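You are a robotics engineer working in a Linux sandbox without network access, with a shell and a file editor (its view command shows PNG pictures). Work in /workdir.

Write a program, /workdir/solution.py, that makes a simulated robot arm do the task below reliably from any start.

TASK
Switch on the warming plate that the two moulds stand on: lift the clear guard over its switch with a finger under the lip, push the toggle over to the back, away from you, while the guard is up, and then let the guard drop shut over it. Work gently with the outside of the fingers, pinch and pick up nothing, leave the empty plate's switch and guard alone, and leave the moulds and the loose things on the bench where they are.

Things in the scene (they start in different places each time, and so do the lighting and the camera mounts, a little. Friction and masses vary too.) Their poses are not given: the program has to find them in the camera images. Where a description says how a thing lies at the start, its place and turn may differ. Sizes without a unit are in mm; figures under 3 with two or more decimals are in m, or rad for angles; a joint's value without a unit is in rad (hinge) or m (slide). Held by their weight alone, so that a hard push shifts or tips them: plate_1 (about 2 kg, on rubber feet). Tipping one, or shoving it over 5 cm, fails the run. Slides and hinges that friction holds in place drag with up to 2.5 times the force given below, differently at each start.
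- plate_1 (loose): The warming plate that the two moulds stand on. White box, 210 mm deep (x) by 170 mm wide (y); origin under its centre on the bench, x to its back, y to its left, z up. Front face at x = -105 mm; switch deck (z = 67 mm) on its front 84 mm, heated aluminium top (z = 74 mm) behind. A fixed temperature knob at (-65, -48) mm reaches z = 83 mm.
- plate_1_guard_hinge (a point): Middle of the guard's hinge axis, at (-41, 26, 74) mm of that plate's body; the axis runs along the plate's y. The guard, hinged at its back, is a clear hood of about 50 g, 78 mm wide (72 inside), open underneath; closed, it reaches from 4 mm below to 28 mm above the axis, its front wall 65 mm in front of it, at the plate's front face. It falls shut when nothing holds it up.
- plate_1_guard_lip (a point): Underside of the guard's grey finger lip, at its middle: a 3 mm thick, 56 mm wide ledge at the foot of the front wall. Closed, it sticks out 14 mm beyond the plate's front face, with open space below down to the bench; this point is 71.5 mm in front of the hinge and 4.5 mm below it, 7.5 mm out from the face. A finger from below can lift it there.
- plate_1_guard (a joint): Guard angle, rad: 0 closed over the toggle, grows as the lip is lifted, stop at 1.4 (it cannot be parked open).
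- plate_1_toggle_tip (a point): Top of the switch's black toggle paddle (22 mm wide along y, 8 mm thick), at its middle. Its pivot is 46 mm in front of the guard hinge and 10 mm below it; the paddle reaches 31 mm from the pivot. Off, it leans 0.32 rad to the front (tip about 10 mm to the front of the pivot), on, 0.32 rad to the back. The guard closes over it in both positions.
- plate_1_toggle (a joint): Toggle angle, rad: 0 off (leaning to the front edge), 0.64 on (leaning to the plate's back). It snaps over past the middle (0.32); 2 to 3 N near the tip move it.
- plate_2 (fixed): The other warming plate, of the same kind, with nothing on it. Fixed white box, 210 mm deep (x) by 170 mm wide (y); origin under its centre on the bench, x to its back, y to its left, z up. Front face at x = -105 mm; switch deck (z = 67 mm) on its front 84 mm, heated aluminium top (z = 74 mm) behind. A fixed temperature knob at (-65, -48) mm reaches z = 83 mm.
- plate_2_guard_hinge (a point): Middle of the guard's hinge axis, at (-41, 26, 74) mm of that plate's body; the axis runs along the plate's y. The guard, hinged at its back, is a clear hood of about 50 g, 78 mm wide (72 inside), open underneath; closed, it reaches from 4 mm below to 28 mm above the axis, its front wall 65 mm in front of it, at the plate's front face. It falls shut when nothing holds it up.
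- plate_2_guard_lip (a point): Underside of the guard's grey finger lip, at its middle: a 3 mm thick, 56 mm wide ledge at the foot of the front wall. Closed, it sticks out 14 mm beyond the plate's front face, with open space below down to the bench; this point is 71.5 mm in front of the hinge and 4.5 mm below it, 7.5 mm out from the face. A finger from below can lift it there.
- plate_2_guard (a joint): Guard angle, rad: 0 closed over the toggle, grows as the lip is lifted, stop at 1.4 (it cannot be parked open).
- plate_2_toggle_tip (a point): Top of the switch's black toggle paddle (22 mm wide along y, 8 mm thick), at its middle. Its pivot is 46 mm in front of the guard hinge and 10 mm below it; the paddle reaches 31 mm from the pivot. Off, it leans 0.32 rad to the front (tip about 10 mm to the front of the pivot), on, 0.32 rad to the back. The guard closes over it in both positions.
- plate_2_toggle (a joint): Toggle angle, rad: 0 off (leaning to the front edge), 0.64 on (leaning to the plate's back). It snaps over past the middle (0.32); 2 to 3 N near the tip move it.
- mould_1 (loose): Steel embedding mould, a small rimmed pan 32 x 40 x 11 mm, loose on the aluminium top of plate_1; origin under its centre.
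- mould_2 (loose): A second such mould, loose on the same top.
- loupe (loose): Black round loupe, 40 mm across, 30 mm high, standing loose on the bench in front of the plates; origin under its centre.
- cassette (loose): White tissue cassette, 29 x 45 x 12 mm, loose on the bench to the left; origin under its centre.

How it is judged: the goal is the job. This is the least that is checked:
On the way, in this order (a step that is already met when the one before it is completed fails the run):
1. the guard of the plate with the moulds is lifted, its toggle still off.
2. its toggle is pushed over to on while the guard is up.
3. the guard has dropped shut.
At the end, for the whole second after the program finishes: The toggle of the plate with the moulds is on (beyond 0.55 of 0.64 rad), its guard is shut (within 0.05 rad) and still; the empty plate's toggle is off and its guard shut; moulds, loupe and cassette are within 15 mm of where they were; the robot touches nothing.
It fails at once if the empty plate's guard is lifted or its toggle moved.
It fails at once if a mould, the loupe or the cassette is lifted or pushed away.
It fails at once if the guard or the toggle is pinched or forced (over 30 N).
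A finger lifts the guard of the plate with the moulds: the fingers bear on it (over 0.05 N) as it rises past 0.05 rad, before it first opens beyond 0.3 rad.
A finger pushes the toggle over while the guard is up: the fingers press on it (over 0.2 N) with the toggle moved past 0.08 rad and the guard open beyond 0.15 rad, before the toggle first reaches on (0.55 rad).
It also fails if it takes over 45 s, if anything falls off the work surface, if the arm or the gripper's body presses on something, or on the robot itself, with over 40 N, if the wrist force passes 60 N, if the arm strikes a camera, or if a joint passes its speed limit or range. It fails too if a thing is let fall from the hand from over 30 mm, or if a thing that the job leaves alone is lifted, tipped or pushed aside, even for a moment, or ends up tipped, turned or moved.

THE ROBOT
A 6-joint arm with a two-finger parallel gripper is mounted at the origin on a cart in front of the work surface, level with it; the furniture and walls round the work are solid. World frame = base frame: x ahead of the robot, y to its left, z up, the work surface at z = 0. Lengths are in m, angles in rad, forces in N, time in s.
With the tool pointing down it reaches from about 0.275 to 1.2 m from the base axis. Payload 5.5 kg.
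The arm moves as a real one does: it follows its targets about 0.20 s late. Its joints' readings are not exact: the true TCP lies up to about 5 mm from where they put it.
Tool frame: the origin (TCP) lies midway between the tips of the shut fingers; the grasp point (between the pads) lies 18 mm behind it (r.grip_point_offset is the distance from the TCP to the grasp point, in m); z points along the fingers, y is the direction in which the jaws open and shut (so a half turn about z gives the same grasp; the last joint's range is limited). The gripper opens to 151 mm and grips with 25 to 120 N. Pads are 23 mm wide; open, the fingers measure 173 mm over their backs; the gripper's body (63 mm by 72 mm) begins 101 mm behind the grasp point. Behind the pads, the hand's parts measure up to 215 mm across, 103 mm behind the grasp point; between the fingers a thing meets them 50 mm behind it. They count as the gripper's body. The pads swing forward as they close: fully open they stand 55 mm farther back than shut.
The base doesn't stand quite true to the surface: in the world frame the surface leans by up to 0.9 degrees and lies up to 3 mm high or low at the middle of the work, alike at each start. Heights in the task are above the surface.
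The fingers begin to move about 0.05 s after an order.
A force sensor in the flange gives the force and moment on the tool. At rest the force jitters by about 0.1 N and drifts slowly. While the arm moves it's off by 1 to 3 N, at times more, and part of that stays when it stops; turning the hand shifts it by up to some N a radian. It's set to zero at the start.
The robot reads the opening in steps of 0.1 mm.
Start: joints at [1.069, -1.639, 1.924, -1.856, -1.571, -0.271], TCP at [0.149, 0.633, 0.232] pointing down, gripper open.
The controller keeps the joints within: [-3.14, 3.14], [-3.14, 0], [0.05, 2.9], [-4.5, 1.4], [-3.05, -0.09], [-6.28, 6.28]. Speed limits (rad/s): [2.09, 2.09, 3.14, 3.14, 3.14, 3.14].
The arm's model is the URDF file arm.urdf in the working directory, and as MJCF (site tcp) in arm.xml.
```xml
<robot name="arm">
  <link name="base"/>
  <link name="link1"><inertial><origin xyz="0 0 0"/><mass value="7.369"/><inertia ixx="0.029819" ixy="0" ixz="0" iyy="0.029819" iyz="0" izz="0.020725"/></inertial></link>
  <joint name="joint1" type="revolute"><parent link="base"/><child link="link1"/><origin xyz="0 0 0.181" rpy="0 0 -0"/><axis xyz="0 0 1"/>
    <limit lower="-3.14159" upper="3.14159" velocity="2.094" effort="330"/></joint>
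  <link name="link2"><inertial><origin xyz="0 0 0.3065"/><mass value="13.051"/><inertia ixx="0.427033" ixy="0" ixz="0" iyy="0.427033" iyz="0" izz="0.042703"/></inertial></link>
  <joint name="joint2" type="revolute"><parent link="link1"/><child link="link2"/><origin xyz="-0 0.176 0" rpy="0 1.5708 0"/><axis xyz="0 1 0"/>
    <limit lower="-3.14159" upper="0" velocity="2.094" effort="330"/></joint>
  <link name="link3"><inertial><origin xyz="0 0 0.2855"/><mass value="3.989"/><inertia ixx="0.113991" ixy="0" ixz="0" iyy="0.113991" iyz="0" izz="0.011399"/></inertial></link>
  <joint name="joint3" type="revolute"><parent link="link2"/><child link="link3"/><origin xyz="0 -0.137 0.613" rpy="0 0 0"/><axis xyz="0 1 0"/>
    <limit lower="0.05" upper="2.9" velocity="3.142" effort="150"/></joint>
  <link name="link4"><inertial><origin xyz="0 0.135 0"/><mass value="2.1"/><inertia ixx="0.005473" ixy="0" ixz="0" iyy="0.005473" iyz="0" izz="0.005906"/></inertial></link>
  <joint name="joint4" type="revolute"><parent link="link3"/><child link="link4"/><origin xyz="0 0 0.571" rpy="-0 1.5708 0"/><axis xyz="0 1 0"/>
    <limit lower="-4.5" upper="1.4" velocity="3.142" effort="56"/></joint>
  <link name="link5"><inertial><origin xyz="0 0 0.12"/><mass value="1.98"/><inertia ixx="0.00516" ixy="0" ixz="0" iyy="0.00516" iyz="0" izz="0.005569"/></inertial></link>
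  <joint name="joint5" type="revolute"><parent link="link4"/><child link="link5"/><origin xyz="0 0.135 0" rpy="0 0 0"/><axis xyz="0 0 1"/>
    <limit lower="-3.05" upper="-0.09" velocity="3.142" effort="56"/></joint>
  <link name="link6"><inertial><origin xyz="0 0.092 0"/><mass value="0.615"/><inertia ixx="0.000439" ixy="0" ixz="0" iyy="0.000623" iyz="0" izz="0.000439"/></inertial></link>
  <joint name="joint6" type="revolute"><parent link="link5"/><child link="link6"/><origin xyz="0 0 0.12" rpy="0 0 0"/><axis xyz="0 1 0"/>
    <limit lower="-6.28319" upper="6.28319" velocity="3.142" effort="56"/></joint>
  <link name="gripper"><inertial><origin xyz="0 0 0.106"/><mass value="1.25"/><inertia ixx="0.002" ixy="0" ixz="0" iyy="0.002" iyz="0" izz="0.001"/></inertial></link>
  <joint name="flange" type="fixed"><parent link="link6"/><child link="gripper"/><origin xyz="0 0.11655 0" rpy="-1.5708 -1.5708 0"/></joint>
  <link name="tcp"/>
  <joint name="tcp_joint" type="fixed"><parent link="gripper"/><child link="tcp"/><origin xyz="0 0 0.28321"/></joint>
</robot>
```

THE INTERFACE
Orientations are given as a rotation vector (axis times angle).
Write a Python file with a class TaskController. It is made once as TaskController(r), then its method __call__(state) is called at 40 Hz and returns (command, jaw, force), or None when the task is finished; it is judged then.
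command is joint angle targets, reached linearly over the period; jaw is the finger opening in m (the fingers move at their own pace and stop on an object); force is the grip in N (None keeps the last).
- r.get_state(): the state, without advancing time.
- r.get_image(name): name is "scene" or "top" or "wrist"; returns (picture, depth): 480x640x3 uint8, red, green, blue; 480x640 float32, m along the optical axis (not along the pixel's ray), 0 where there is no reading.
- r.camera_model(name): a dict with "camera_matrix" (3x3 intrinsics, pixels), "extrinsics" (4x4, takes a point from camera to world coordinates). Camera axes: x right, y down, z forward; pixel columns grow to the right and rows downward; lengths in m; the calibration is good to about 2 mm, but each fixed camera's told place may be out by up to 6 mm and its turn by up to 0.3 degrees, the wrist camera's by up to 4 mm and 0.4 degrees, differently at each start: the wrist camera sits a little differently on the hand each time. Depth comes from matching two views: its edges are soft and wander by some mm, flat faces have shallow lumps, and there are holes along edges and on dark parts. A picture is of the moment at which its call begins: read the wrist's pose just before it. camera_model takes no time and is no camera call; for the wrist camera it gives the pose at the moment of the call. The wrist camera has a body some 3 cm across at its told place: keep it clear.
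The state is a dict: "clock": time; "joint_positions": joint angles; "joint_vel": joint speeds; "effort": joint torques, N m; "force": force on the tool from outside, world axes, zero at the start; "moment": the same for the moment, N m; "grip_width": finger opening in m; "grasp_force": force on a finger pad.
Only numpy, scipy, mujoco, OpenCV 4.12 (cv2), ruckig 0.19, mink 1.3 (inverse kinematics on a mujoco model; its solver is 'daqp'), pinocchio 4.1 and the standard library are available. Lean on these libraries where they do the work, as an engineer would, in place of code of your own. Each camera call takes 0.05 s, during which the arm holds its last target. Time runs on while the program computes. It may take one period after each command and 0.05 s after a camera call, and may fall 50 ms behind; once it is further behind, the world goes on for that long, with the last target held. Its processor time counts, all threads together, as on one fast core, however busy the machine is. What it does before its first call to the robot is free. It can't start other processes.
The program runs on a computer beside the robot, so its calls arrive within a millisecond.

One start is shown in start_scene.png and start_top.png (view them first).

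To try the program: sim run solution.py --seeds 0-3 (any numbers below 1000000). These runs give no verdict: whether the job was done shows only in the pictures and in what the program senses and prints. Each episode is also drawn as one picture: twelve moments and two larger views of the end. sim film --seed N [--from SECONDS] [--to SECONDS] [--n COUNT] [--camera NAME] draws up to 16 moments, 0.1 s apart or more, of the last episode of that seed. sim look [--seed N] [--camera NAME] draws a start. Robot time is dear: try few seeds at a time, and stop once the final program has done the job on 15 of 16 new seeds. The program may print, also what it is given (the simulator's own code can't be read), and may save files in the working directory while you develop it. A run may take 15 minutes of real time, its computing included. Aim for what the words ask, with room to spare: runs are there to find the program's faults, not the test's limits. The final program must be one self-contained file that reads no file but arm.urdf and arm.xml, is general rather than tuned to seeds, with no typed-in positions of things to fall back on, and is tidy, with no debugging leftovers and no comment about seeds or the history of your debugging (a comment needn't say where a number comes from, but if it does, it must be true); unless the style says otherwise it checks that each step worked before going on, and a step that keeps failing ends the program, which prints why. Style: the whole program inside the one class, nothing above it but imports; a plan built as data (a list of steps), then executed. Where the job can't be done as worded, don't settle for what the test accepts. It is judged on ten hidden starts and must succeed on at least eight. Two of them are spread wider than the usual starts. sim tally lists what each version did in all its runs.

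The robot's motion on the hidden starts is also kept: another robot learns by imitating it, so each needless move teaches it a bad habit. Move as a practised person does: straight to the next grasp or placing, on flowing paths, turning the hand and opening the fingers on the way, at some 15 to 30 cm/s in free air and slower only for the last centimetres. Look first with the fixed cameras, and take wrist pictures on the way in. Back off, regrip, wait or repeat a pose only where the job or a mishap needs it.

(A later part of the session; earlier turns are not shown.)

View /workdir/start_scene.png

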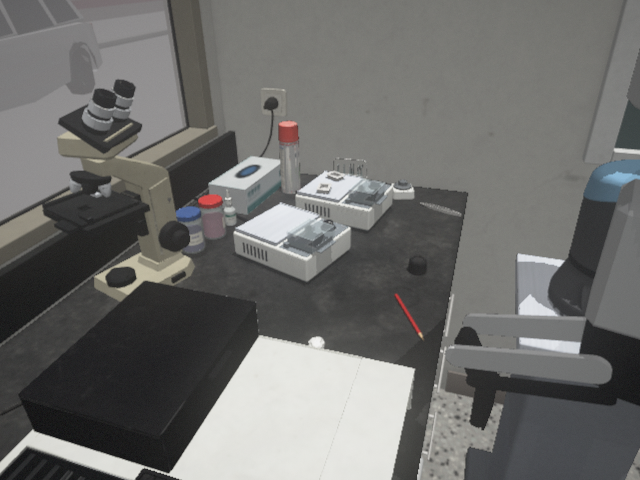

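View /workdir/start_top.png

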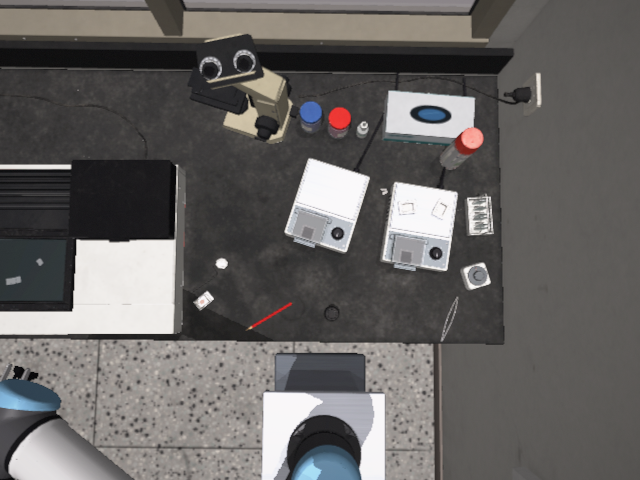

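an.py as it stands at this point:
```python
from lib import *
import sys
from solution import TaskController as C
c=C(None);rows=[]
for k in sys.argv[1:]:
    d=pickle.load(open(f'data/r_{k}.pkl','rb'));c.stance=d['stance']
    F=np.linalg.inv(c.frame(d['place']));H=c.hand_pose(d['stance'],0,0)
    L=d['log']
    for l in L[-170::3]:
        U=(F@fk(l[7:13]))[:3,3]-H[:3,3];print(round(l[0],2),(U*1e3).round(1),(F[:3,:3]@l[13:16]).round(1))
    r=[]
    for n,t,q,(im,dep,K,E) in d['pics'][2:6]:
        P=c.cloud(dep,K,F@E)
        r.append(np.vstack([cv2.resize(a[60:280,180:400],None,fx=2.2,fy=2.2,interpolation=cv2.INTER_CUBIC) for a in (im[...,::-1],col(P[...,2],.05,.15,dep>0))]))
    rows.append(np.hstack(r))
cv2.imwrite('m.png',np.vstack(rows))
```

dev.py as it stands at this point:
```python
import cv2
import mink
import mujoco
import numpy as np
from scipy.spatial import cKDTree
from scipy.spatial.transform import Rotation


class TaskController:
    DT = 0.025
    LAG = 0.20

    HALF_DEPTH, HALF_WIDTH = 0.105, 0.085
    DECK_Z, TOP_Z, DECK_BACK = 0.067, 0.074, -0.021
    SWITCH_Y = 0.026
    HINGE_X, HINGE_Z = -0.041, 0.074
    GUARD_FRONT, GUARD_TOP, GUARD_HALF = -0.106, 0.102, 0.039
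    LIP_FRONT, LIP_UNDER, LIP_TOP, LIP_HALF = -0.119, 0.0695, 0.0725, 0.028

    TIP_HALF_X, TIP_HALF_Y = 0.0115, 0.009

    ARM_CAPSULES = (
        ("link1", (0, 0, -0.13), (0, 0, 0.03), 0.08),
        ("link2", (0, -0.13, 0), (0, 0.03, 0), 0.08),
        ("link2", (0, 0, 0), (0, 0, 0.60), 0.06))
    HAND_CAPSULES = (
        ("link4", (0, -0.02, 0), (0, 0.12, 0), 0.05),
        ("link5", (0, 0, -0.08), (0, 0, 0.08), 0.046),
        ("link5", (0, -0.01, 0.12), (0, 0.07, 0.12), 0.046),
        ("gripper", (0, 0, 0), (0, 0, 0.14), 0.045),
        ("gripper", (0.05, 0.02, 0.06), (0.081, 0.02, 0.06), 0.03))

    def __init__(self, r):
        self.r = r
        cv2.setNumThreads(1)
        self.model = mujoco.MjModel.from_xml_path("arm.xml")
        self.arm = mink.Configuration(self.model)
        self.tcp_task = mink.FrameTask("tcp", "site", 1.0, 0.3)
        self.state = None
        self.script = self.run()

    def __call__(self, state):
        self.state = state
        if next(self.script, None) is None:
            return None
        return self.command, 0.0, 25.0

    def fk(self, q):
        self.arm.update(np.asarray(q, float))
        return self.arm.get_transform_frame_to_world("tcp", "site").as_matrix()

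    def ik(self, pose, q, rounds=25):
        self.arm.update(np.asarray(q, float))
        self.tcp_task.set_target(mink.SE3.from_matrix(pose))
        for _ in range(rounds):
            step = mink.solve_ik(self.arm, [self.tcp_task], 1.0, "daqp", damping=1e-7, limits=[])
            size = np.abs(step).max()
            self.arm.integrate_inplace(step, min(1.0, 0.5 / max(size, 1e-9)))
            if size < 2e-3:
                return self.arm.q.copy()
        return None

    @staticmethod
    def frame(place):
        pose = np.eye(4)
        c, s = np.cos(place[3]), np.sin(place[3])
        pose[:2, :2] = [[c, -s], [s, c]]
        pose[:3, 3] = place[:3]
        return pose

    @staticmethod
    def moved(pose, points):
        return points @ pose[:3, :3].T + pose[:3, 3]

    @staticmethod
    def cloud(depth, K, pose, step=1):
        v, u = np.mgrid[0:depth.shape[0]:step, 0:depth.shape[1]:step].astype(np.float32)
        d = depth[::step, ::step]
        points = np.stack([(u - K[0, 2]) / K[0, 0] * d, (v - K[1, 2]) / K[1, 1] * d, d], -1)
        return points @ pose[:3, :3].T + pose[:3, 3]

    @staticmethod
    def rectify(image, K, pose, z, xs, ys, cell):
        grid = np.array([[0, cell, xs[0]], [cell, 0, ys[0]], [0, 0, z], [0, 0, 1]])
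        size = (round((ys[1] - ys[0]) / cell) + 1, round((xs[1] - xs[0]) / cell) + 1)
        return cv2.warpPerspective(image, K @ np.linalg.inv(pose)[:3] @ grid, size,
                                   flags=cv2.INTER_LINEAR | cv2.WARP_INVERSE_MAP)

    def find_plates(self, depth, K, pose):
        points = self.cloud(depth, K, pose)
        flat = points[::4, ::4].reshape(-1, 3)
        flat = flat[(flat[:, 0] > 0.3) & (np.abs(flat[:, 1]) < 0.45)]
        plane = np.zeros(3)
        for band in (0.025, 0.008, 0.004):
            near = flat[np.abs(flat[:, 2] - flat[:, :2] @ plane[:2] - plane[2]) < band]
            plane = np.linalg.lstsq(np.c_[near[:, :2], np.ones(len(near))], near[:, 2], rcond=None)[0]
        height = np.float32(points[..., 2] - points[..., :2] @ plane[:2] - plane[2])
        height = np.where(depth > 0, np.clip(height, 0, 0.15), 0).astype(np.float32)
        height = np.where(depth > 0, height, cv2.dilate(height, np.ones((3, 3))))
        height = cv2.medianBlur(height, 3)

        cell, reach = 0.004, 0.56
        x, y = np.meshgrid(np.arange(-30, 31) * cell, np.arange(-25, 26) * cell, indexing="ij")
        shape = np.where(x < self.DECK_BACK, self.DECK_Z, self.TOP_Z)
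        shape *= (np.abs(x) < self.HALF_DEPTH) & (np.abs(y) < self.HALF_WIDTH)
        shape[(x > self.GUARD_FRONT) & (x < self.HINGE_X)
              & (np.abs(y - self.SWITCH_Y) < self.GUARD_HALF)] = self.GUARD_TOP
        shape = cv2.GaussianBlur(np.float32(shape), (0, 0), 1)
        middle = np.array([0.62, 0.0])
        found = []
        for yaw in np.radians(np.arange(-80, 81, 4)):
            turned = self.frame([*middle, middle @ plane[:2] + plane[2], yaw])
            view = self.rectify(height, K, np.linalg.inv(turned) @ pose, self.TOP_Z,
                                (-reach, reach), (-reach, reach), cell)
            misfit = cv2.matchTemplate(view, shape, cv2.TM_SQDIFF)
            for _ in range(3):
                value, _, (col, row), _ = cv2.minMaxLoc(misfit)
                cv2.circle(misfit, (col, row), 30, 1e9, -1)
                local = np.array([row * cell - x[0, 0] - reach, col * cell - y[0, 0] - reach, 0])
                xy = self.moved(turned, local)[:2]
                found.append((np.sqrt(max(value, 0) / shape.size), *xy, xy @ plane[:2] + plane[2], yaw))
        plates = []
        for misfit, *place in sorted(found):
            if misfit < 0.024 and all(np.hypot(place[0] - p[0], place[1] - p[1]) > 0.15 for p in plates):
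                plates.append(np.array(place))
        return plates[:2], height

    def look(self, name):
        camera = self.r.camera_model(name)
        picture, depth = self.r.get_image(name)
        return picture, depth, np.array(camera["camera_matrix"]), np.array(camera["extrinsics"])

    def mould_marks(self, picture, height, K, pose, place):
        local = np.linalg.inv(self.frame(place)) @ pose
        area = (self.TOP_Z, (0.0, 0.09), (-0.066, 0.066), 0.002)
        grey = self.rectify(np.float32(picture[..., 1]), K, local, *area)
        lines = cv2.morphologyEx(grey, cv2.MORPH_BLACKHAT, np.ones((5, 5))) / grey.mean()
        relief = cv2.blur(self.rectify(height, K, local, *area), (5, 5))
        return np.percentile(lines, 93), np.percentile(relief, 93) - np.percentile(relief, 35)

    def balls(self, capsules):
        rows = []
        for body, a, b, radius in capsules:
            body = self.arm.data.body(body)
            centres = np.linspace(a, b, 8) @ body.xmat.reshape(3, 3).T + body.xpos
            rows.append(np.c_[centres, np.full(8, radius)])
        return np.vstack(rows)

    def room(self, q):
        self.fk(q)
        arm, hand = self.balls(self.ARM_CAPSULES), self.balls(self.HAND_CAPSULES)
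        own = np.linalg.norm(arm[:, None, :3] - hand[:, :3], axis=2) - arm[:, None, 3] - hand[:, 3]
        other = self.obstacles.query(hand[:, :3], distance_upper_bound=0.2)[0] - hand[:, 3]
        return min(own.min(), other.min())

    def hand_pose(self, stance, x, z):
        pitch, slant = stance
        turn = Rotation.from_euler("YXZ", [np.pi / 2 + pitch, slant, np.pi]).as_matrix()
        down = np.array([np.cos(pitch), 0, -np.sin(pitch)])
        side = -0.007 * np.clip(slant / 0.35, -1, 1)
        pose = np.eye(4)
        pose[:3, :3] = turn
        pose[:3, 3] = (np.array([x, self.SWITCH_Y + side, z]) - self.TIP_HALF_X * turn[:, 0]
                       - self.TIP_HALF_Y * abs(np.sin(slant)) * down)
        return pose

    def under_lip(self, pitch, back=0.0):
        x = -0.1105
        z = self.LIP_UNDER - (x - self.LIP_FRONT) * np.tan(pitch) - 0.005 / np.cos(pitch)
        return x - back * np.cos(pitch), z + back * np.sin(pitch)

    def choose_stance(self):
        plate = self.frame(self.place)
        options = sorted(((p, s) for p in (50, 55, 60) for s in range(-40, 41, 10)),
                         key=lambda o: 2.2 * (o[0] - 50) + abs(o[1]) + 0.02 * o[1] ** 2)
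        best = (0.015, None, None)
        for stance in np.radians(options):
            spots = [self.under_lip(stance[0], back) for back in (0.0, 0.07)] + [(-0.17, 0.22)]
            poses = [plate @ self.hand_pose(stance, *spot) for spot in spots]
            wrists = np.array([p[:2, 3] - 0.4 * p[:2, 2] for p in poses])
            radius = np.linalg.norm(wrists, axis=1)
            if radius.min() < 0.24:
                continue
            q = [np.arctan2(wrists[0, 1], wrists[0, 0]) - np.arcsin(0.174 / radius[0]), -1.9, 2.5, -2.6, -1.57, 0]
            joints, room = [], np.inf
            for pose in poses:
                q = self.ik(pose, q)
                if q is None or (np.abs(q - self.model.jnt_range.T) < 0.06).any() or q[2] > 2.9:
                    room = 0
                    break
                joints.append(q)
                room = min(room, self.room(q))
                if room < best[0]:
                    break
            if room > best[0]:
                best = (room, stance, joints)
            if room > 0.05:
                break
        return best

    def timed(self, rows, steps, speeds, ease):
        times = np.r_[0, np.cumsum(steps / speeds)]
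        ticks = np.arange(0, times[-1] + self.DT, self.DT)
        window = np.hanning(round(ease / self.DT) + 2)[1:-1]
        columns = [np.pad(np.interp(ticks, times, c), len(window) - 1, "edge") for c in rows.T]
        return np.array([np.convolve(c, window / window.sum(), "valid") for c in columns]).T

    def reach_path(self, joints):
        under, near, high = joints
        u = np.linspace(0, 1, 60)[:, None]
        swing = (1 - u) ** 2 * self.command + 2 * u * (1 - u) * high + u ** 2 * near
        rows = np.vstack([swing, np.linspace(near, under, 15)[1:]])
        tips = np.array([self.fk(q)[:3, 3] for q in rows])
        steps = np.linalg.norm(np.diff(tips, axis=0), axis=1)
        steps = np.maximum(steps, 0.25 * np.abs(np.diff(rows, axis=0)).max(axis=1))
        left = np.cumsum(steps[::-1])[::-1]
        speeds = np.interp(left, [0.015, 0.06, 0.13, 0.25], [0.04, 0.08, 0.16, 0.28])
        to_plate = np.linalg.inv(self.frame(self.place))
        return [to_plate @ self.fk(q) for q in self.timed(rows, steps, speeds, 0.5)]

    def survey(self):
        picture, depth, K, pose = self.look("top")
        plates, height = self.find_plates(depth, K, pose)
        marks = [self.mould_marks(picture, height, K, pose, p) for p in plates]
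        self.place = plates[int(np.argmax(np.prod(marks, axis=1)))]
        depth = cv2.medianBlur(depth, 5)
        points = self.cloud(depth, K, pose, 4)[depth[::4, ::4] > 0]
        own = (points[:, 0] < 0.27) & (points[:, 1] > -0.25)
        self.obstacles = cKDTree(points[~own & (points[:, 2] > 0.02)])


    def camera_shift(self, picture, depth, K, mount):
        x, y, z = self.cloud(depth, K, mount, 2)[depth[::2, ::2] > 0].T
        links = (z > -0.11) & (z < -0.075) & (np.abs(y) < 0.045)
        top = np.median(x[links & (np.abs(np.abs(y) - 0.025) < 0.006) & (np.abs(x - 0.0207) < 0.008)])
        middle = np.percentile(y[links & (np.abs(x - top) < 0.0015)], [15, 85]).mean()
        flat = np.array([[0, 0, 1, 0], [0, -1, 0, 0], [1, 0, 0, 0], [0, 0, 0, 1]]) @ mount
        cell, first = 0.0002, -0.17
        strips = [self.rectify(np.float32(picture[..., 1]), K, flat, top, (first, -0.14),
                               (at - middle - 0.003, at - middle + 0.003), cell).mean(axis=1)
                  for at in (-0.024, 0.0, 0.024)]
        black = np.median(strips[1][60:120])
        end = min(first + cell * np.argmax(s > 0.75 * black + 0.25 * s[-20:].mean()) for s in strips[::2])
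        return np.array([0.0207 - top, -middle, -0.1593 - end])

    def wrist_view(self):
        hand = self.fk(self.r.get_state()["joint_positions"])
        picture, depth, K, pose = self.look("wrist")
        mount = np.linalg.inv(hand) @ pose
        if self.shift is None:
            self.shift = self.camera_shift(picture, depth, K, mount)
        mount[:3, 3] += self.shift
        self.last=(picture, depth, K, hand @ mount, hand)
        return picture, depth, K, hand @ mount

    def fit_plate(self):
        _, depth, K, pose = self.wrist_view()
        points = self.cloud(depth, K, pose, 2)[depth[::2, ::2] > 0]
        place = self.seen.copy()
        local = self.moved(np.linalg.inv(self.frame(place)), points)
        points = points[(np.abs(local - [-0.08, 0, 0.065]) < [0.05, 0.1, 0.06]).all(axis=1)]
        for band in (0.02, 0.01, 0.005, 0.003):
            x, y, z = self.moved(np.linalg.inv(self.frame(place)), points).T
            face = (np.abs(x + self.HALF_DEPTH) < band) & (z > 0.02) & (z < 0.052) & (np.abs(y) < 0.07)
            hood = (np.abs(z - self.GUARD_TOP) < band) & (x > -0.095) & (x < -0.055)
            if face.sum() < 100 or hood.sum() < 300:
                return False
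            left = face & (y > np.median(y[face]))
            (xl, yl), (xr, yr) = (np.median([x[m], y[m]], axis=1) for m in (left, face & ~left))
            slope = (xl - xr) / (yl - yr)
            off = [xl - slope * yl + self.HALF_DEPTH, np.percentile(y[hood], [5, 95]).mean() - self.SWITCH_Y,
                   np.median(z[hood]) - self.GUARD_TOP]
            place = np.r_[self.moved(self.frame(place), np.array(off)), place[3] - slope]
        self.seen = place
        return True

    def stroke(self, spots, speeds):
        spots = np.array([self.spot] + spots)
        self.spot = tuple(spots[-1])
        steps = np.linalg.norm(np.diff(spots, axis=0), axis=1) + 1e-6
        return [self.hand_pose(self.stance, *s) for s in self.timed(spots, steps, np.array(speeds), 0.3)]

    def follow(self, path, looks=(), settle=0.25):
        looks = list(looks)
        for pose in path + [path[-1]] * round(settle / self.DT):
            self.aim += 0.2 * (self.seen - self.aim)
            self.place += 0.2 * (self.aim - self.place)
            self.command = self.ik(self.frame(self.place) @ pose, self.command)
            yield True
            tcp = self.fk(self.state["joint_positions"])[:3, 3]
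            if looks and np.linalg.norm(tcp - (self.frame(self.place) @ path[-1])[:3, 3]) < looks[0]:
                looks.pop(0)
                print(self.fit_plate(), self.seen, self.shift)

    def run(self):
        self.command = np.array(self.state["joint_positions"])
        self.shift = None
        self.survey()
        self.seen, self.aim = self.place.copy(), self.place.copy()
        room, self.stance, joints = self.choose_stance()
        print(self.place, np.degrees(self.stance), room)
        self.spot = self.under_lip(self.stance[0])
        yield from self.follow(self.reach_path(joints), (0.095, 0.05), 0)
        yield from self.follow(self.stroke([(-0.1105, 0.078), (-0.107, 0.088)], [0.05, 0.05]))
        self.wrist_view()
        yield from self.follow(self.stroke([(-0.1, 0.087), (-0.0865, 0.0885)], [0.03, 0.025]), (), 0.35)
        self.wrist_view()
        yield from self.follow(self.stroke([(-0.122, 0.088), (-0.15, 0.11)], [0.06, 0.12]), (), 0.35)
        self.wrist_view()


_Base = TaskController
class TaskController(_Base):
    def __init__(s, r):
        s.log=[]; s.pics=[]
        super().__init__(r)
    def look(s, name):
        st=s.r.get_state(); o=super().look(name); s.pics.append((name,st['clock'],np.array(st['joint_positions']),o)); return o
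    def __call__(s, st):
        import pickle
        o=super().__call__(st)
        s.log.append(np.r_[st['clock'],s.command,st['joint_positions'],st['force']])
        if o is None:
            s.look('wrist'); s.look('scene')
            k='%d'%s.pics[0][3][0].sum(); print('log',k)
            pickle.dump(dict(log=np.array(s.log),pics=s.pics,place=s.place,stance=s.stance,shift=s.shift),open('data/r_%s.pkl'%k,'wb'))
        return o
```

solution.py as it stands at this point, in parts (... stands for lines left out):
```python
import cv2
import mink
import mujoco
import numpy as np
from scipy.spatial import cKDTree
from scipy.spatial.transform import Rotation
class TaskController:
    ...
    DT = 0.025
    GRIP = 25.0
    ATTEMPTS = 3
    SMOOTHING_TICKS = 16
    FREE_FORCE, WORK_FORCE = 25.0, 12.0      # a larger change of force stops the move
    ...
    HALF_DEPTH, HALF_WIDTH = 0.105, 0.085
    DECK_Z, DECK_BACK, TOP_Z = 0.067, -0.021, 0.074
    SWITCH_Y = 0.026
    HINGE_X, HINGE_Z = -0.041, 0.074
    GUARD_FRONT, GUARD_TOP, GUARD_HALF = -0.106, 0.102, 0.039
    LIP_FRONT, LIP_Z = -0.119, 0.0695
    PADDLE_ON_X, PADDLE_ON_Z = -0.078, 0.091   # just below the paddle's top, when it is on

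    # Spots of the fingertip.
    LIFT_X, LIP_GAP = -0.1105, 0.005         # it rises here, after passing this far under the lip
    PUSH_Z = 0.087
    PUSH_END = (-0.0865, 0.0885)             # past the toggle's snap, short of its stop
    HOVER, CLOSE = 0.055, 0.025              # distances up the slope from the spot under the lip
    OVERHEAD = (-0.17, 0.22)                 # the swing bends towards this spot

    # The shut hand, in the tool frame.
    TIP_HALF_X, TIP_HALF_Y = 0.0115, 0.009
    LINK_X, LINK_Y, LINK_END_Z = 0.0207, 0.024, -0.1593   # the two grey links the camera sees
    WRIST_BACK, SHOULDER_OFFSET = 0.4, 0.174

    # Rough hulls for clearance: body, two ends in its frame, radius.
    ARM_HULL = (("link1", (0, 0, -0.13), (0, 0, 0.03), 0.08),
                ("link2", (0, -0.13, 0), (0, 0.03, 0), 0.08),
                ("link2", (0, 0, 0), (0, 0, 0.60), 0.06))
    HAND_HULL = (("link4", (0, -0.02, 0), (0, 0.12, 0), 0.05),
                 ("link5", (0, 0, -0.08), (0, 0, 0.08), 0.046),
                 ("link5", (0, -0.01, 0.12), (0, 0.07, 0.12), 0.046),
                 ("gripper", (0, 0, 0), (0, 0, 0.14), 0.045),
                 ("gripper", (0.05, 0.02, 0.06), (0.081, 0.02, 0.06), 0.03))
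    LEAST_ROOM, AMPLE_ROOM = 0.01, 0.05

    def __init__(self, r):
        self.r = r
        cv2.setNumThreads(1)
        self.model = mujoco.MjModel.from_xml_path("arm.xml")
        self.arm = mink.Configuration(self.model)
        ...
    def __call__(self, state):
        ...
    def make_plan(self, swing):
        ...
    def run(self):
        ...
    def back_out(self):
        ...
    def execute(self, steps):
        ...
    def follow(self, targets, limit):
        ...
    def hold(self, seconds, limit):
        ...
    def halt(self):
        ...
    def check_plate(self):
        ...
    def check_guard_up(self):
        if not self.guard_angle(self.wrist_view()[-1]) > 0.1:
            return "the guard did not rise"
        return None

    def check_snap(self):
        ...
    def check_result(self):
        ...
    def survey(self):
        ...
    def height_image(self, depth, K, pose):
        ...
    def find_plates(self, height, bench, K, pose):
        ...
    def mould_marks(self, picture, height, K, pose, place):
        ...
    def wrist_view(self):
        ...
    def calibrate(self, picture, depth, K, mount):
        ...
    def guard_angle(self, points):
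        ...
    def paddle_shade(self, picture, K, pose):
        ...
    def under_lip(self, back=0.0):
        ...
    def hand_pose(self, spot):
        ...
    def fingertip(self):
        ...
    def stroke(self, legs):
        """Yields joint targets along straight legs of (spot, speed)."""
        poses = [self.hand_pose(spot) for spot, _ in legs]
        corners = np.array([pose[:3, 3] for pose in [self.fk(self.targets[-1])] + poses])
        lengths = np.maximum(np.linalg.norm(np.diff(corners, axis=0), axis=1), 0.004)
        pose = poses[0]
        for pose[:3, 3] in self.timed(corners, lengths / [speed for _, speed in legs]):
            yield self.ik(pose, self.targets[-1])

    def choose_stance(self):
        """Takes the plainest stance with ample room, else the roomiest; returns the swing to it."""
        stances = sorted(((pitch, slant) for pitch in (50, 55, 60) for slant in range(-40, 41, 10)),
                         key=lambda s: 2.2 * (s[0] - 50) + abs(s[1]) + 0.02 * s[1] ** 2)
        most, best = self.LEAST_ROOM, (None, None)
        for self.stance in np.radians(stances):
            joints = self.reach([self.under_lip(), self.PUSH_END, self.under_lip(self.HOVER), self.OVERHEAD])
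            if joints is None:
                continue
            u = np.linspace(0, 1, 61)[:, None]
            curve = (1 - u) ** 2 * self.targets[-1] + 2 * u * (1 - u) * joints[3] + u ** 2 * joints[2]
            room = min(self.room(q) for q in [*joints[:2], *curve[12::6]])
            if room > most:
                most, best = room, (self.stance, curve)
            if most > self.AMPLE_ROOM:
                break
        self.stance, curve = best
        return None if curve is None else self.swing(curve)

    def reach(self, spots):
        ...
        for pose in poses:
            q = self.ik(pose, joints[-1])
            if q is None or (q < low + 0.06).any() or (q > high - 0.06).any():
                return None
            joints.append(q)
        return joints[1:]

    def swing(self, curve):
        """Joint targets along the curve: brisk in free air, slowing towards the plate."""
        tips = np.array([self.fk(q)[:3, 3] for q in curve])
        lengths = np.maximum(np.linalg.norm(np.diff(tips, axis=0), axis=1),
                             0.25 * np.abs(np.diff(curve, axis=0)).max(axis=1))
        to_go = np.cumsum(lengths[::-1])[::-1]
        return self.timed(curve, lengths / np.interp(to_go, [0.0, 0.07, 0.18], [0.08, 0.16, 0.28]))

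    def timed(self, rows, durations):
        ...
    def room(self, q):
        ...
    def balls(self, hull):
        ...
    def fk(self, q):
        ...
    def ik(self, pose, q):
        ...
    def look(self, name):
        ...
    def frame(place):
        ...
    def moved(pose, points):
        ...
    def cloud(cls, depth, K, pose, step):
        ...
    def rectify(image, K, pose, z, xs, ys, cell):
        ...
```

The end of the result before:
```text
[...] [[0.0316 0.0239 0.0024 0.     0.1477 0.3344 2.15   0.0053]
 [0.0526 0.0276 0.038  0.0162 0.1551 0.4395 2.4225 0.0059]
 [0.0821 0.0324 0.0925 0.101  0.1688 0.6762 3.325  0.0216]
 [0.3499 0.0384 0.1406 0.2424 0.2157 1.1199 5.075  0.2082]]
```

```bash
cd /workdir; python - <<'E'
s=open('solution.py').read()
def rep(a,b):
    global s
    assert s.count(a)==1,a
    s=s.replace(a,b)
rep("""    OVERHEAD = (-0.17, 0.22)                 # the swing bends towards this spot
""","""    OVERHEAD = ((-0.17, 0.24), (-0.17, 0.32), (-0.16, 0.42))   # the swing bends towards one of these
""")
rep("""        for self.stance in np.radians(stances):
            joints = self.reach([self.under_lip(), self.PUSH_END, self.under_lip(self.HOVER), self.OVERHEAD])
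            if joints is None:
                continue
            u = np.linspace(0, 1, 61)[:, None]
            curve = (1 - u) ** 2 * self.targets[-1] + 2 * u * (1 - u) * joints[3] + u ** 2 * joints[2]
            room = min(self.room(q) for q in [*joints[:2], *curve[12::6]])
            if room > most:
                most, best = room, (self.stance, curve)
""","""        for stance in np.radians(stances):
            self.stance = stance
            joints = self.reach([self.under_lip(), self.PUSH_END, self.under_lip(self.HOVER)])
            if joints is None:
                continue
            room = min(self.room(q) for q in joints)
            curve = self.curve_to(joints[-1]) if room > most else None
            if curve is None:
                continue
            room = min(room, *(self.room(q) for q in curve[12::6]))
            if room > most:
                most, best = room, (stance, curve)
""")
rep('''    def swing(self, curve):''','''    def curve_to(self, goal):
        """The lowest joint-space Bezier curve to the goal that keeps the fingertips clear, or None."""
        u = np.linspace(0, 1, 61)[:, None]
        for spot in self.OVERHEAD:
            bend = self.ik(self.hand_pose(spot), goal)
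            if bend is None:
                continue
            curve = (1 - u) ** 2 * self.targets[-1] + 2 * u * (1 - u) * bend + u ** 2 * goal
            tips = np.array([self.fk(q)[:3, 3] for q in curve])
            underway = tips[np.linalg.norm(tips - tips[-1], axis=1) > 0.05]
            if (self.obstacles.query(underway, distance_upper_bound=0.1)[0] > self.TIP_ROOM).all():
                return curve
        return None

    def swing(self, curve):''')
rep("LEAST_ROOM, AMPLE_ROOM = 0.01, 0.05","LEAST_ROOM, AMPLE_ROOM, TIP_ROOM = 0.01, 0.05, 0.04")
rep("""        pose = poses[0]
        for pose[:3, 3] in self.timed(corners, lengths / [speed for _, speed in legs]):
""","""        pose = poses[0]
        for position in self.timed(corners, lengths / [speed for _, speed in legs]):
            pose[:3, 3] = position
""")
rep("""legs of (spot, speed).\"\"\"
        poses""","""legs of (spot, speed); a repeated spot is a brief dwell.\"\"\"
        poses""")
rep("> 0.1:\n            return \"the guard did","> 0.07:\n            return \"the guard did")
open('solution.py','w').write(s)
E
cat > wrap.txt <<'E'


_Base = TaskController
class TaskController(_Base):
    def __init__(s, r):
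        s.log=[]; s.pics=[]; s.notes=[]
        super().__init__(r)
    def look(s, name):
        st=s.r.get_state(); o=super().look(name); s.pics.append((name,st['clock'],np.array(st['joint_positions']),o)); return o
    def guard_angle(s,p): a=super().guard_angle(p); s.notes.append('guard %.2f'%a); return a
    def paddle_shade(s,*p): a=super().paddle_shade(*p); s.notes.append('shade %.2f'%a); return a
    def mould_marks(s,*p): a=super().mould_marks(*p); s.notes.append('marks %.0f'%(a*1e6)); return a
    def check_plate(s):
        f=lambda:s.moved(s.frame(s.place),np.array([-.11,.026,.07]))
        a=f();y=s.place[3];o=super().check_plate();s.notes.append('fit %s %.1f %s'%(((f()-a)*1e3).round(1),np.degrees(s.place[3]-y),o or ''));return o
    def check_snap(s):
        r=np.convolve(-np.array(s.forces)@s.frame(s.place)[:3,0],np.ones(3)/3,'valid');s.notes.append('snap %.1f'%(r.max()-r[-1]));return super().check_snap()
    def __call__(s, st):
        import pickle
        o=super().__call__(st)
        s.log.append(np.r_[st['clock'],o[0] if o else s.targets[-1],st['joint_positions'],st['force']])
        if o is None:
            s.look('top')
            k='%d'%s.pics[0][3][0].sum(); print('log',k,s.place.round(3),np.degrees(s.stance),(s.camera_shift*1e3).round(1));print('; '.join(s.notes))
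            pickle.dump(dict(log=np.array(s.log),pics=s.pics,place=s.place,stance=s.stance,shift=s.camera_shift),open('data/r_%s.pkl'%k,'wb'))
        return o
E
python off.py | tail -12; cat solution.py wrap.txt > dev.py; sim run dev.py --seeds 2-5
```

```text
   -0.0 0.83 [ 0.0007  0.0029 -0.0005] 0.00962209701538086
   -0.0 0.83 [ 0.0007  0.0029 -0.0005] 0.009683609008789062
none [ 0.7055  0.2324  0.     -0.8735]
none [ 0.651   0.2025  0.     -0.7825]
none [ 0.6778  0.0063  0.     -0.4996]
none [ 0.6954  0.1921  0.     -0.8131]
none [ 0.6433  0.2147  0.     -0.7891]
Counter({(np.float64(50.0), np.float64(0.0)): 97, (np.float64(50.0), np.float64(10.0)): 36, (np.float64(55.0), np.float64(0.0)): 36, (np.float64(60.0), np.float64(0.0)): 25, (np.float64(50.0), np.float64(20.0)): 21, (np.float64(60.0), np.float64(-10.0)): 21, (np.float64(50.0), np.float64(-10.0)): 21, (np.float64(50.0), np.float64(-20.0)): 20, (np.float64(55.0), np.float64(-10.0)): 13, (np.float64(60.0), np.float64(-20.0)): 12, (np.float64(50.0), np.float64(30.0)): 11, (np.float64(55.0), np.float64(-20.0)): 11, (np.float64(55.0), np.float64(10.0)): 10, (np.float64(60.0), np.float64(-30.0)): 8, (np.float64(50.0), np.float64(-30.0)): 7, (np.float64(55.0), np.float64(-30.0)): 6, (np.float64(60.0), np.float64(-40.0)): 6, (np.float64(60.0), np.float64(20.0)): 6, None: 5, (np.float64(60.0), np.float64(10.0)): 5, (np.float64(55.0), np.float64(20.0)): 5, (np.float64(60.0), np.float64(30.0)): 4, (np.float64(55.0), np.float64(40.0)): 4, (np.float64(55.0), np.float64(30.0)): 4, (np.float64(60.0), np.float64(40.0)): 3, (np.float64(55.0), np.float64(-40.0)): 1, (np.float64(50.0), np.float64(40.0)): 1, (np.float64(50.0), np.float64(-40.0)): 1})
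[[0.0344 0.0216 0.0096 0.0043 0.156  0.3904 2.175  0.0059]
 [0.0533 0.0275 0.0519 0.0276 0.1641 0.4485 2.425  0.0067]
 [0.0818 0.0339 0.1045 0.1045 0.1796 0.6863 3.4    0.0212]
 [0.35   0.0382 0.1518 0.2424 0.2303 1.12   5.1    0.1947]]
seed 2: ran (10.1 s, 0.1 s of it while the program computed)
  peaks (forces smoothed over 0.04 s; joint_speed as a share of its limit): {'wrist_N': 4.45, 'joint_speed': 0.52}
  printed:
    The plate is on and its guard is shut.
    log 95478192 [ 0.565 -0.193  0.003  0.035] [ 50. -10.] [ 2.1 -0.2 -1.5]
    marks 534; marks 47; fit [ 1.2 -0.2 -5. ] -2.5 ; fit [-0.6 -0.7  0.1] 0.5 ; guard 0.16; snap 2.5; guard -0.00; shade 0.83
seed 3: ran (9.35 s, 0.1 s of it while the program computed)
  peaks (forces smoothed over 0.04 s; joint_speed as a share of its limit): {'wrist_N': 5.02, 'joint_speed': 0.21}
  printed:
    The plate is on and its guard is shut.
    log 89107012 [ 0.677  0.045  0.003 -0.271] [55.  0.] [-1.3  0.1  0.9]
    marks 500; marks 24; fit [ 3.3  5.7 -1.5] 0.2 ; fit [ 0.2 -0.5  0.2] 0.2 ; guard 0.17; snap 4.0; guard -0.00; shade 0.86
seed 4: ran (10.14 s, 0.12 s of it while the program computed)
  peaks (forces smoothed over 0.04 s; joint_speed as a share of its limit): {'wrist_N': 4.21, 'joint_speed': 0.53}
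  printed:
    The plate is on and its guard is shut.
    log 92159362 [ 0.54  -0.146  0.004  0.422] [50.  0.] [-1.8  0.1 -3.3]
    marks 6; marks 257; fit [11.  -4.9  9.8] 0.1 ; fit [-0.4 -0.3 -0.3] 0.1 ; guard 0.15; snap 3.4; guard -0.00; shade 0.87
seed 5: ran (10.53 s, 0.16 s of it while the program computed)
  peaks (forces smoothed over 0.04 s; joint_speed as a share of its limit): {'wrist_N': 7.55, 'joint_speed': 0.47}
  printed:
    The plate is on and its guard is shut.
    log 90340867 [ 0.542 -0.247  0.003  0.005] [55.  0.] [-3.8 -0.9 -1.9]
    marks 0; marks 494; fit [10.9  3.   1.1] -4.1 ; fit [-0.  -0.2 -0.1] 0.4 ; guard 0.18; snap 6.8; guard -0.00; shade 0.80
seed 2 drawn, picture: /workdir/pics/film_13_2.png
seed 3 drawn, picture: /workdir/pics/film_13_3.png
seed 4 drawn, picture: /workdir/pics/film_13_4.png
seed 5 drawn, picture: /workdir/pics/film_13_5.png
4 run
```

```bash
cd /workdir; sed -i "s/\[2:6\]/[-5:-1]/; s/L\[-170::3\]/L[-170:-40:3]/" an.py; python an.py 92159362 90340867; sim film --seed 5 --from 5 --to 9.5 --n 12 --camera scene
```

View /workdir/m.png

View /workdir/pics/film_13_5.png

```text
picture: /workdir/pics/part_0_5.png
Traceback (most recent call last):
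  File "/workdir/an.py", line 7, in <module>
    F=np.linalg.inv(c.frame(d['place']));H=c.hand_pose(d['stance'],0,0)
                                           ~~~~~~~~~~~^^^^^^^^^^^^^^^^^
TypeError: TaskController.hand_pose() takes 2 positional arguments but 4 were given
```

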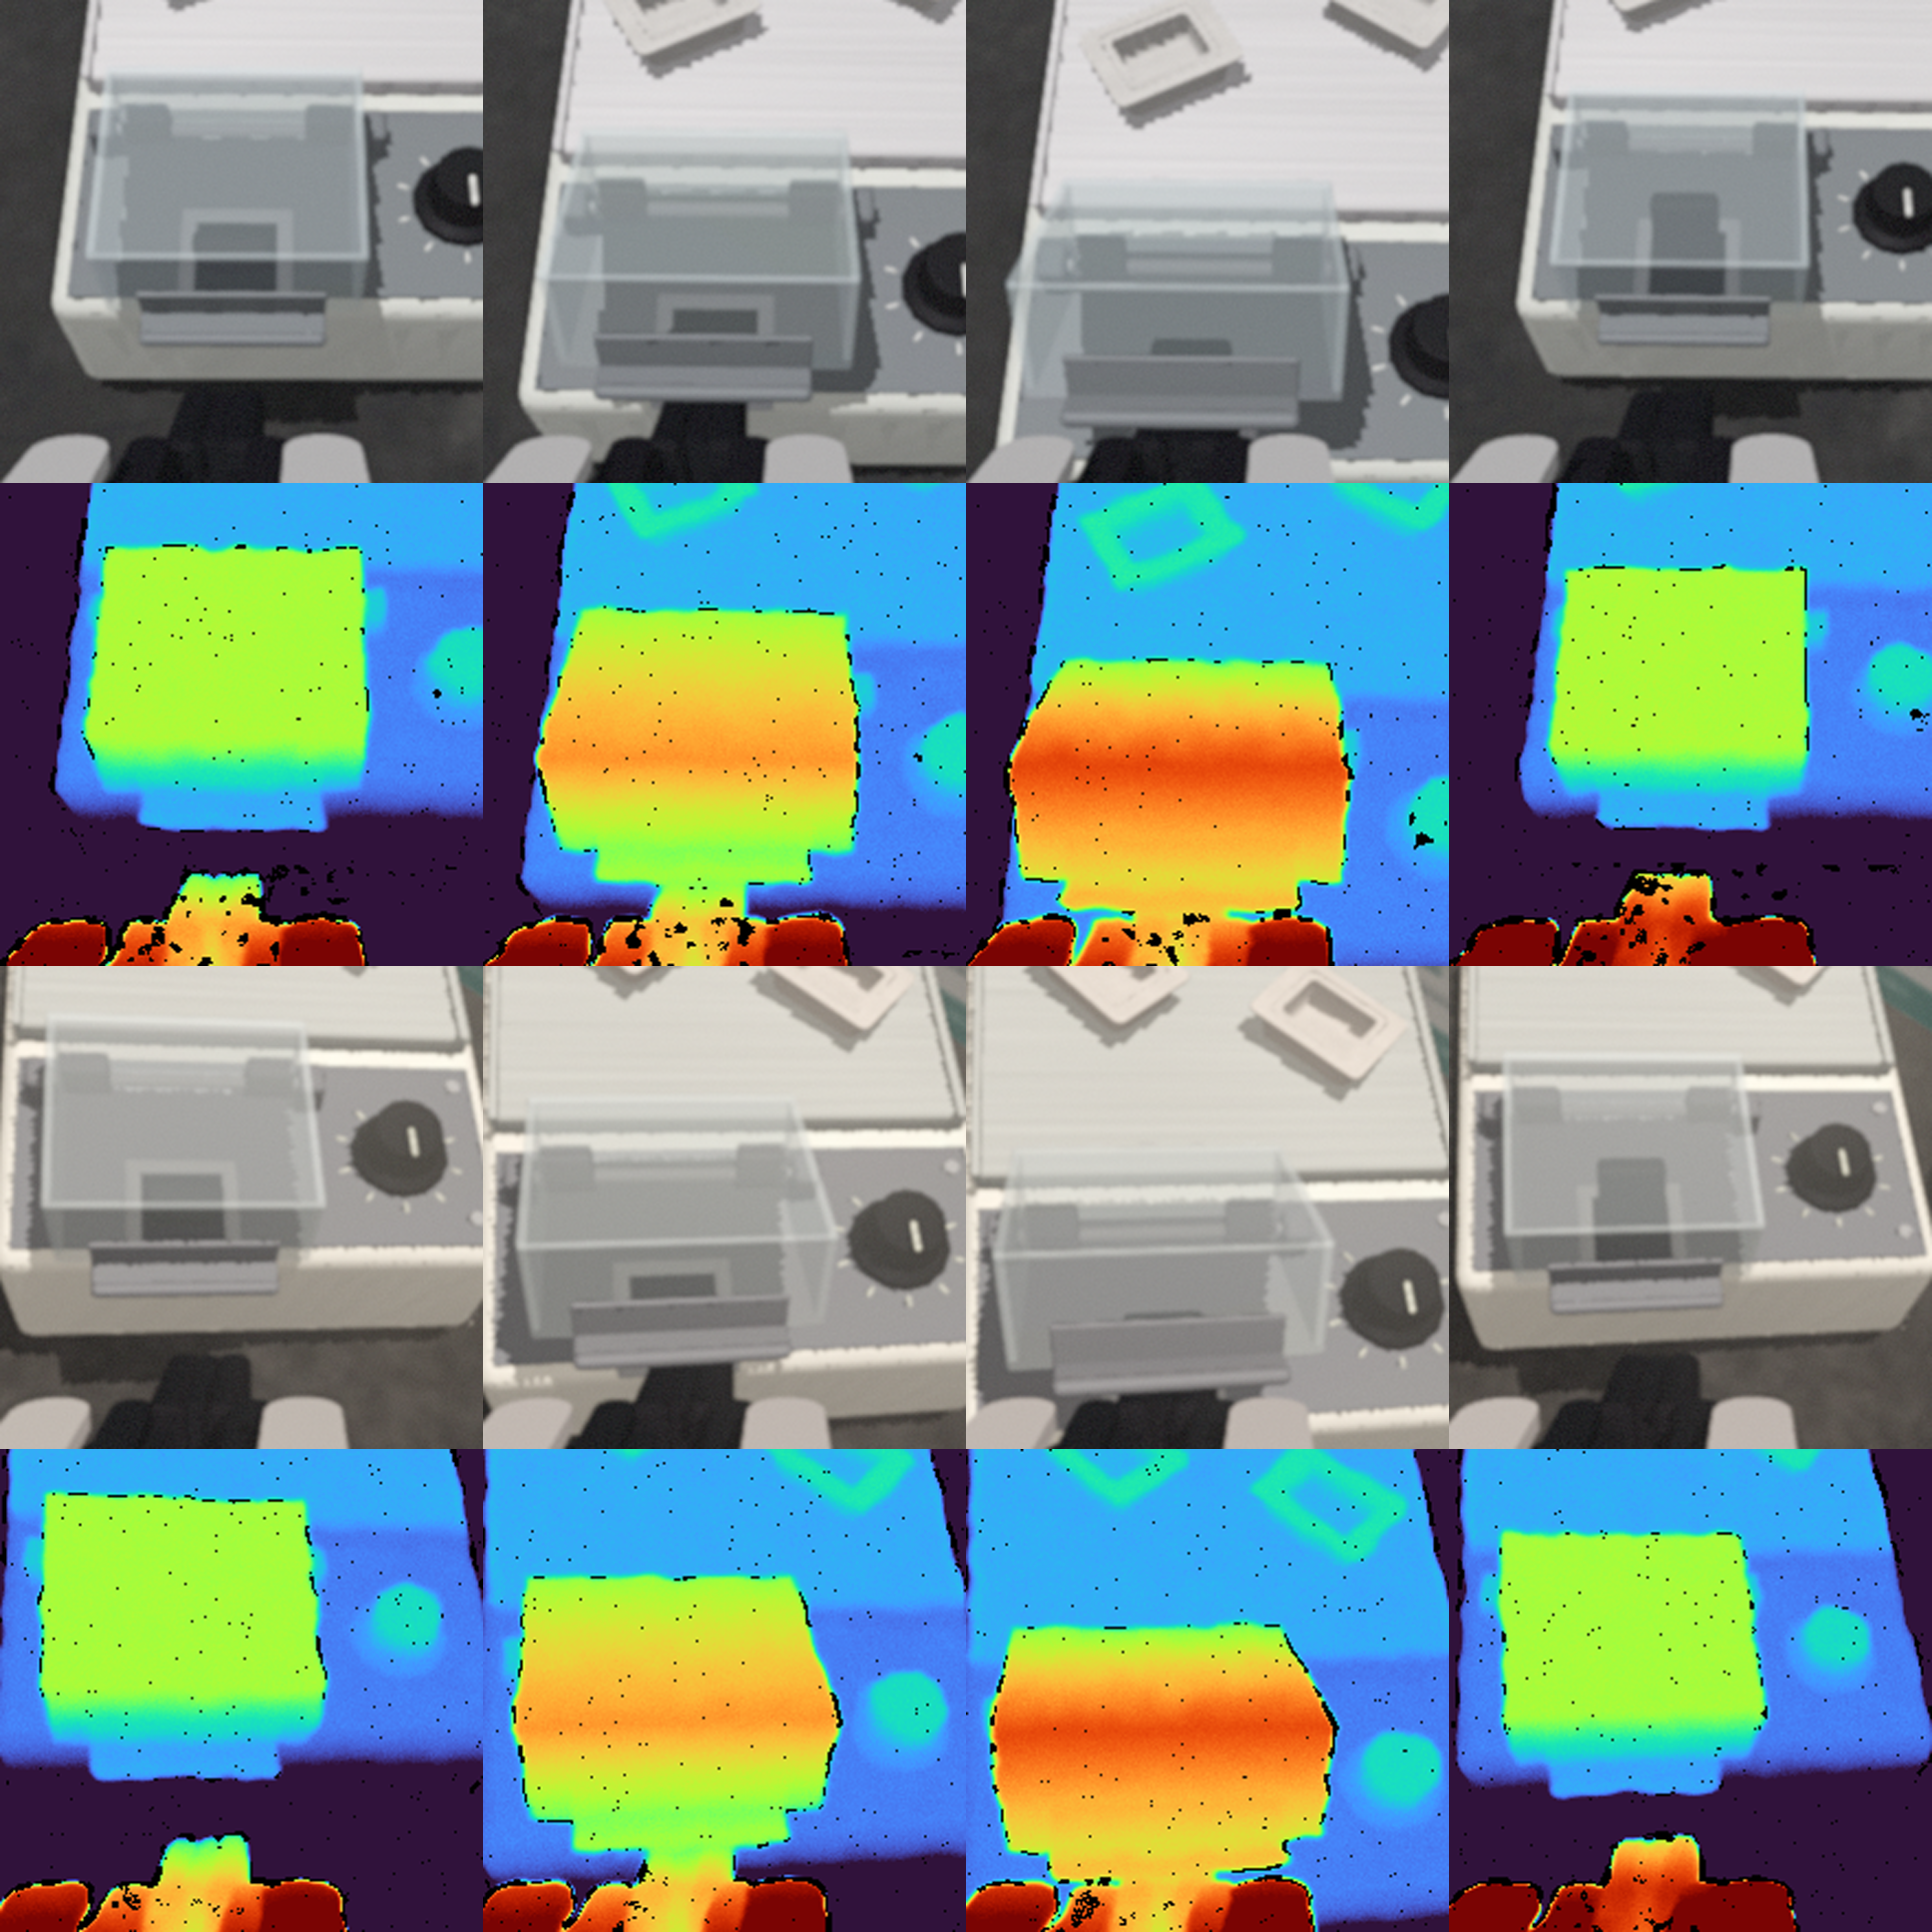

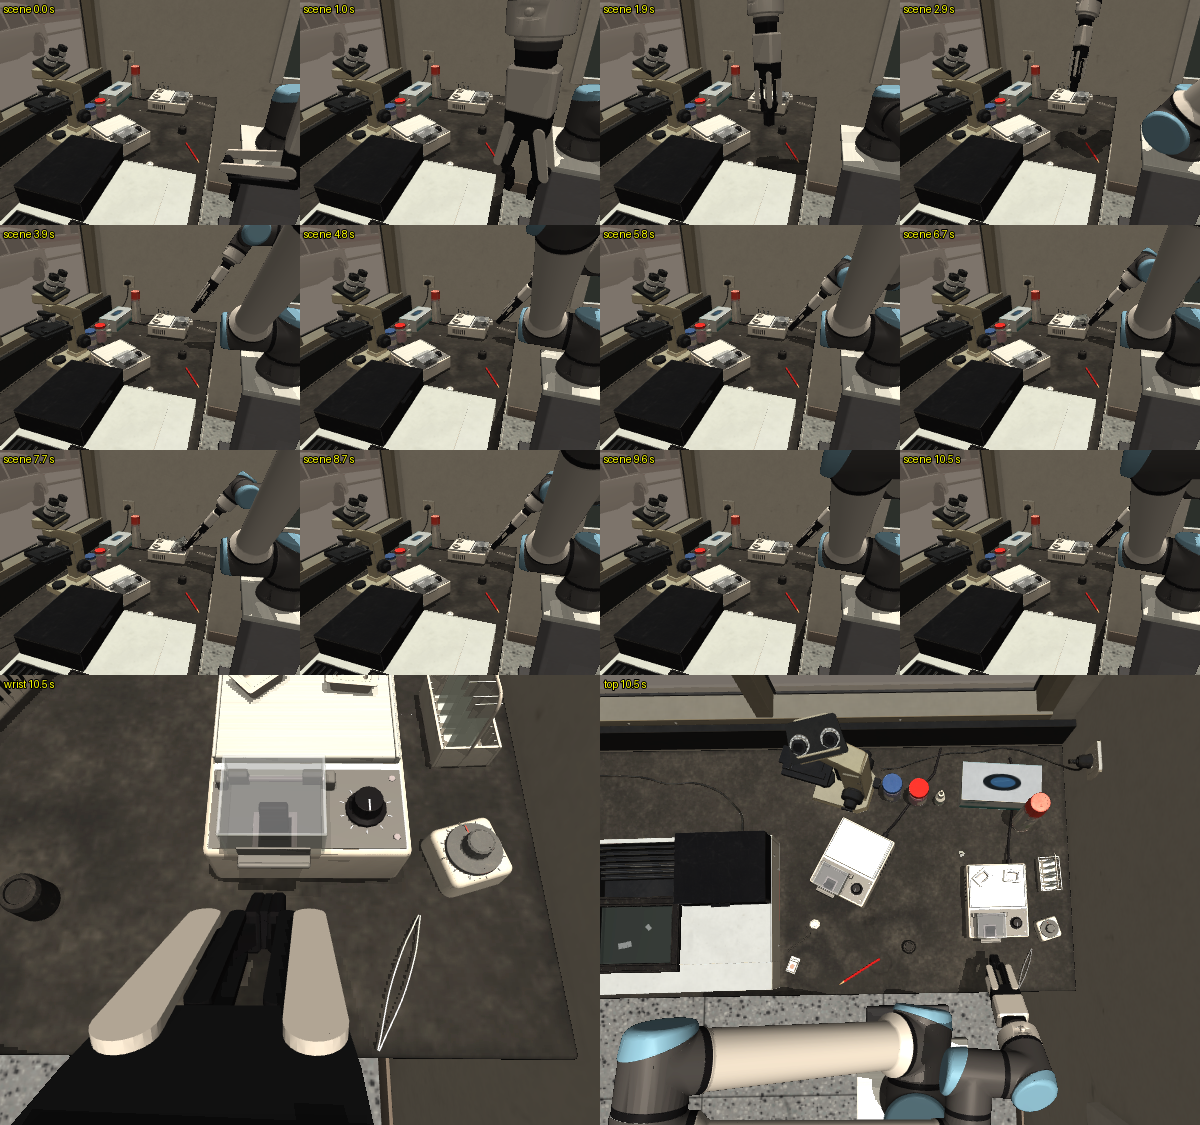

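```bash
cd /workdir; sed -i "s/H=c.hand_pose(d\['stance'\],0,0)/c.place=d['place'];H=F@c.hand_pose((0,0))/" an.py; python an.py 92159362 90340867 89107012
```

```text
4.42 [-154.2    8.7   95.4] [ 0.2  2.9 -1.3]
4.49 [-152.5    8.2   90.1] [ 0.1  3.  -2.7]
4.57 [-149.6    7.4   85.6] [ 0.3  4.1 -2.3]
4.69 [-143.5    5.6   80.2] [ 0.6  2.3 -2.1]
4.77 [-140.     4.5   78. ] [ 0.2  1.9 -1.3]
4.84 [-136.     3.1   75.8] [ 0.8  3.  -0.7]
4.92 [-131.9    1.9   73.3] [ 1.1  3.2 -1.4]
4.99 [-128.1    1.    70.7] [ 0.6  2.6 -2.2]
5.07 [-124.9    0.5   68. ] [ 0.6  3.6 -2.3]
5.14 [-122.     0.2   65.2] [ 0.9  3.5 -2.1]
5.22 [-119.4    0.1   62.3] [ 1.1  2.3 -2. ]
5.29 [-117.    -0.    59.4] [ 0.6  2.8 -1.2]
5.37 [-114.8    0.    56.8] [ 0.1  3.5 -2.1]
5.44 [-113.     0.1   55. ] [ 0.3  3.2 -2.2]
5.52 [-111.8    0.1   54.4] [ 0.9  2.7 -2.5]
5.59 [-111.1    0.2   55.4] [ 1.1  3.  -2.4]
5.67 [-110.8    0.1   57.6] [ 0.6  2.5 -2.1]
5.74 [-110.6    0.1   60.6] [ 1.   2.  -1.8]
5.82 [-110.6    0.    64. ] [-0.7  2.4 -2. ]
5.89 [-110.6   -0.    67.5] [-0.6  2.8 -2.6]
5.97 [-110.5   -0.1   71.2] [ 0.7  2.3 -3.1]
6.09 [-110.    -0.1   76.8] [ 0.9  2.8 -2.3]
6.17 [-109.6   -0.1   79.3] [ 0.3  2.7 -3. ]
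6.24 [-108.9   -0.1   81.7] [-2.   2.9 -1.5]
6.32 [-107.9   -0.1   83.9] [-1.7  2.4 -1.5]
6.39 [-106.4   -0.1   85.5] [-1.   2.2 -1.7]
6.47 [-104.7   -0.1   86.5] [-1.   2.6 -2.5]
6.54 [-102.8   -0.1   86.9] [-0.1  2.7 -1.8]
6.62 [-100.9   -0.1   87.1] [-0.4  2.7 -1.8]
6.69 [-99.   -0.1  87.2] [-0.1  2.3 -2.2]
6.77 [-97.1  -0.1  87.4] [-0.6  2.7 -1.9]
6.84 [-95.3  -0.2  87.6] [-3.1  3.2 -0.1]
6.92 [-93.5  -0.2  87.8] [-2.9  3.   0.3]
6.99 [-91.6  -0.2  88. ] [-2.   2.4  0.1]
7.07 [-89.9  -0.2  88.2] [-2.3  2.6  0.1]
7.14 [-88.6  -0.2  88.4] [-0.9  2.3 -0.7]
7.22 [-87.6  -0.1  88.5] [-0.6  2.2 -1. ]
7.29 [-87.1  -0.1  88.5] [-0.   2.1 -1. ]
7.37 [-86.8  -0.1  88.5] [ 0.1  2.4 -1.3]
7.44 [-86.7  -0.1  88.5] [-0.2  2.4 -1.6]
7.52 [-86.8  -0.1  88.5] [ 0.1  2.6 -1.8]
7.59 [-87.3   0.   88.4] [ 0.4  2.8 -2. ]
7.67 [-88.8   0.   88.4] [ 1.3  3.  -2.3]
7.74 [-91.3  -0.   88.3] [ 1.3  2.5 -1.9]
Traceback (most recent call last):
  File "/workdir/an.py", line 13, in <module>
    P=c.cloud(dep,K,F@E)
TypeError: TaskController.cloud() missing 1 required positional argument: 'step'
```

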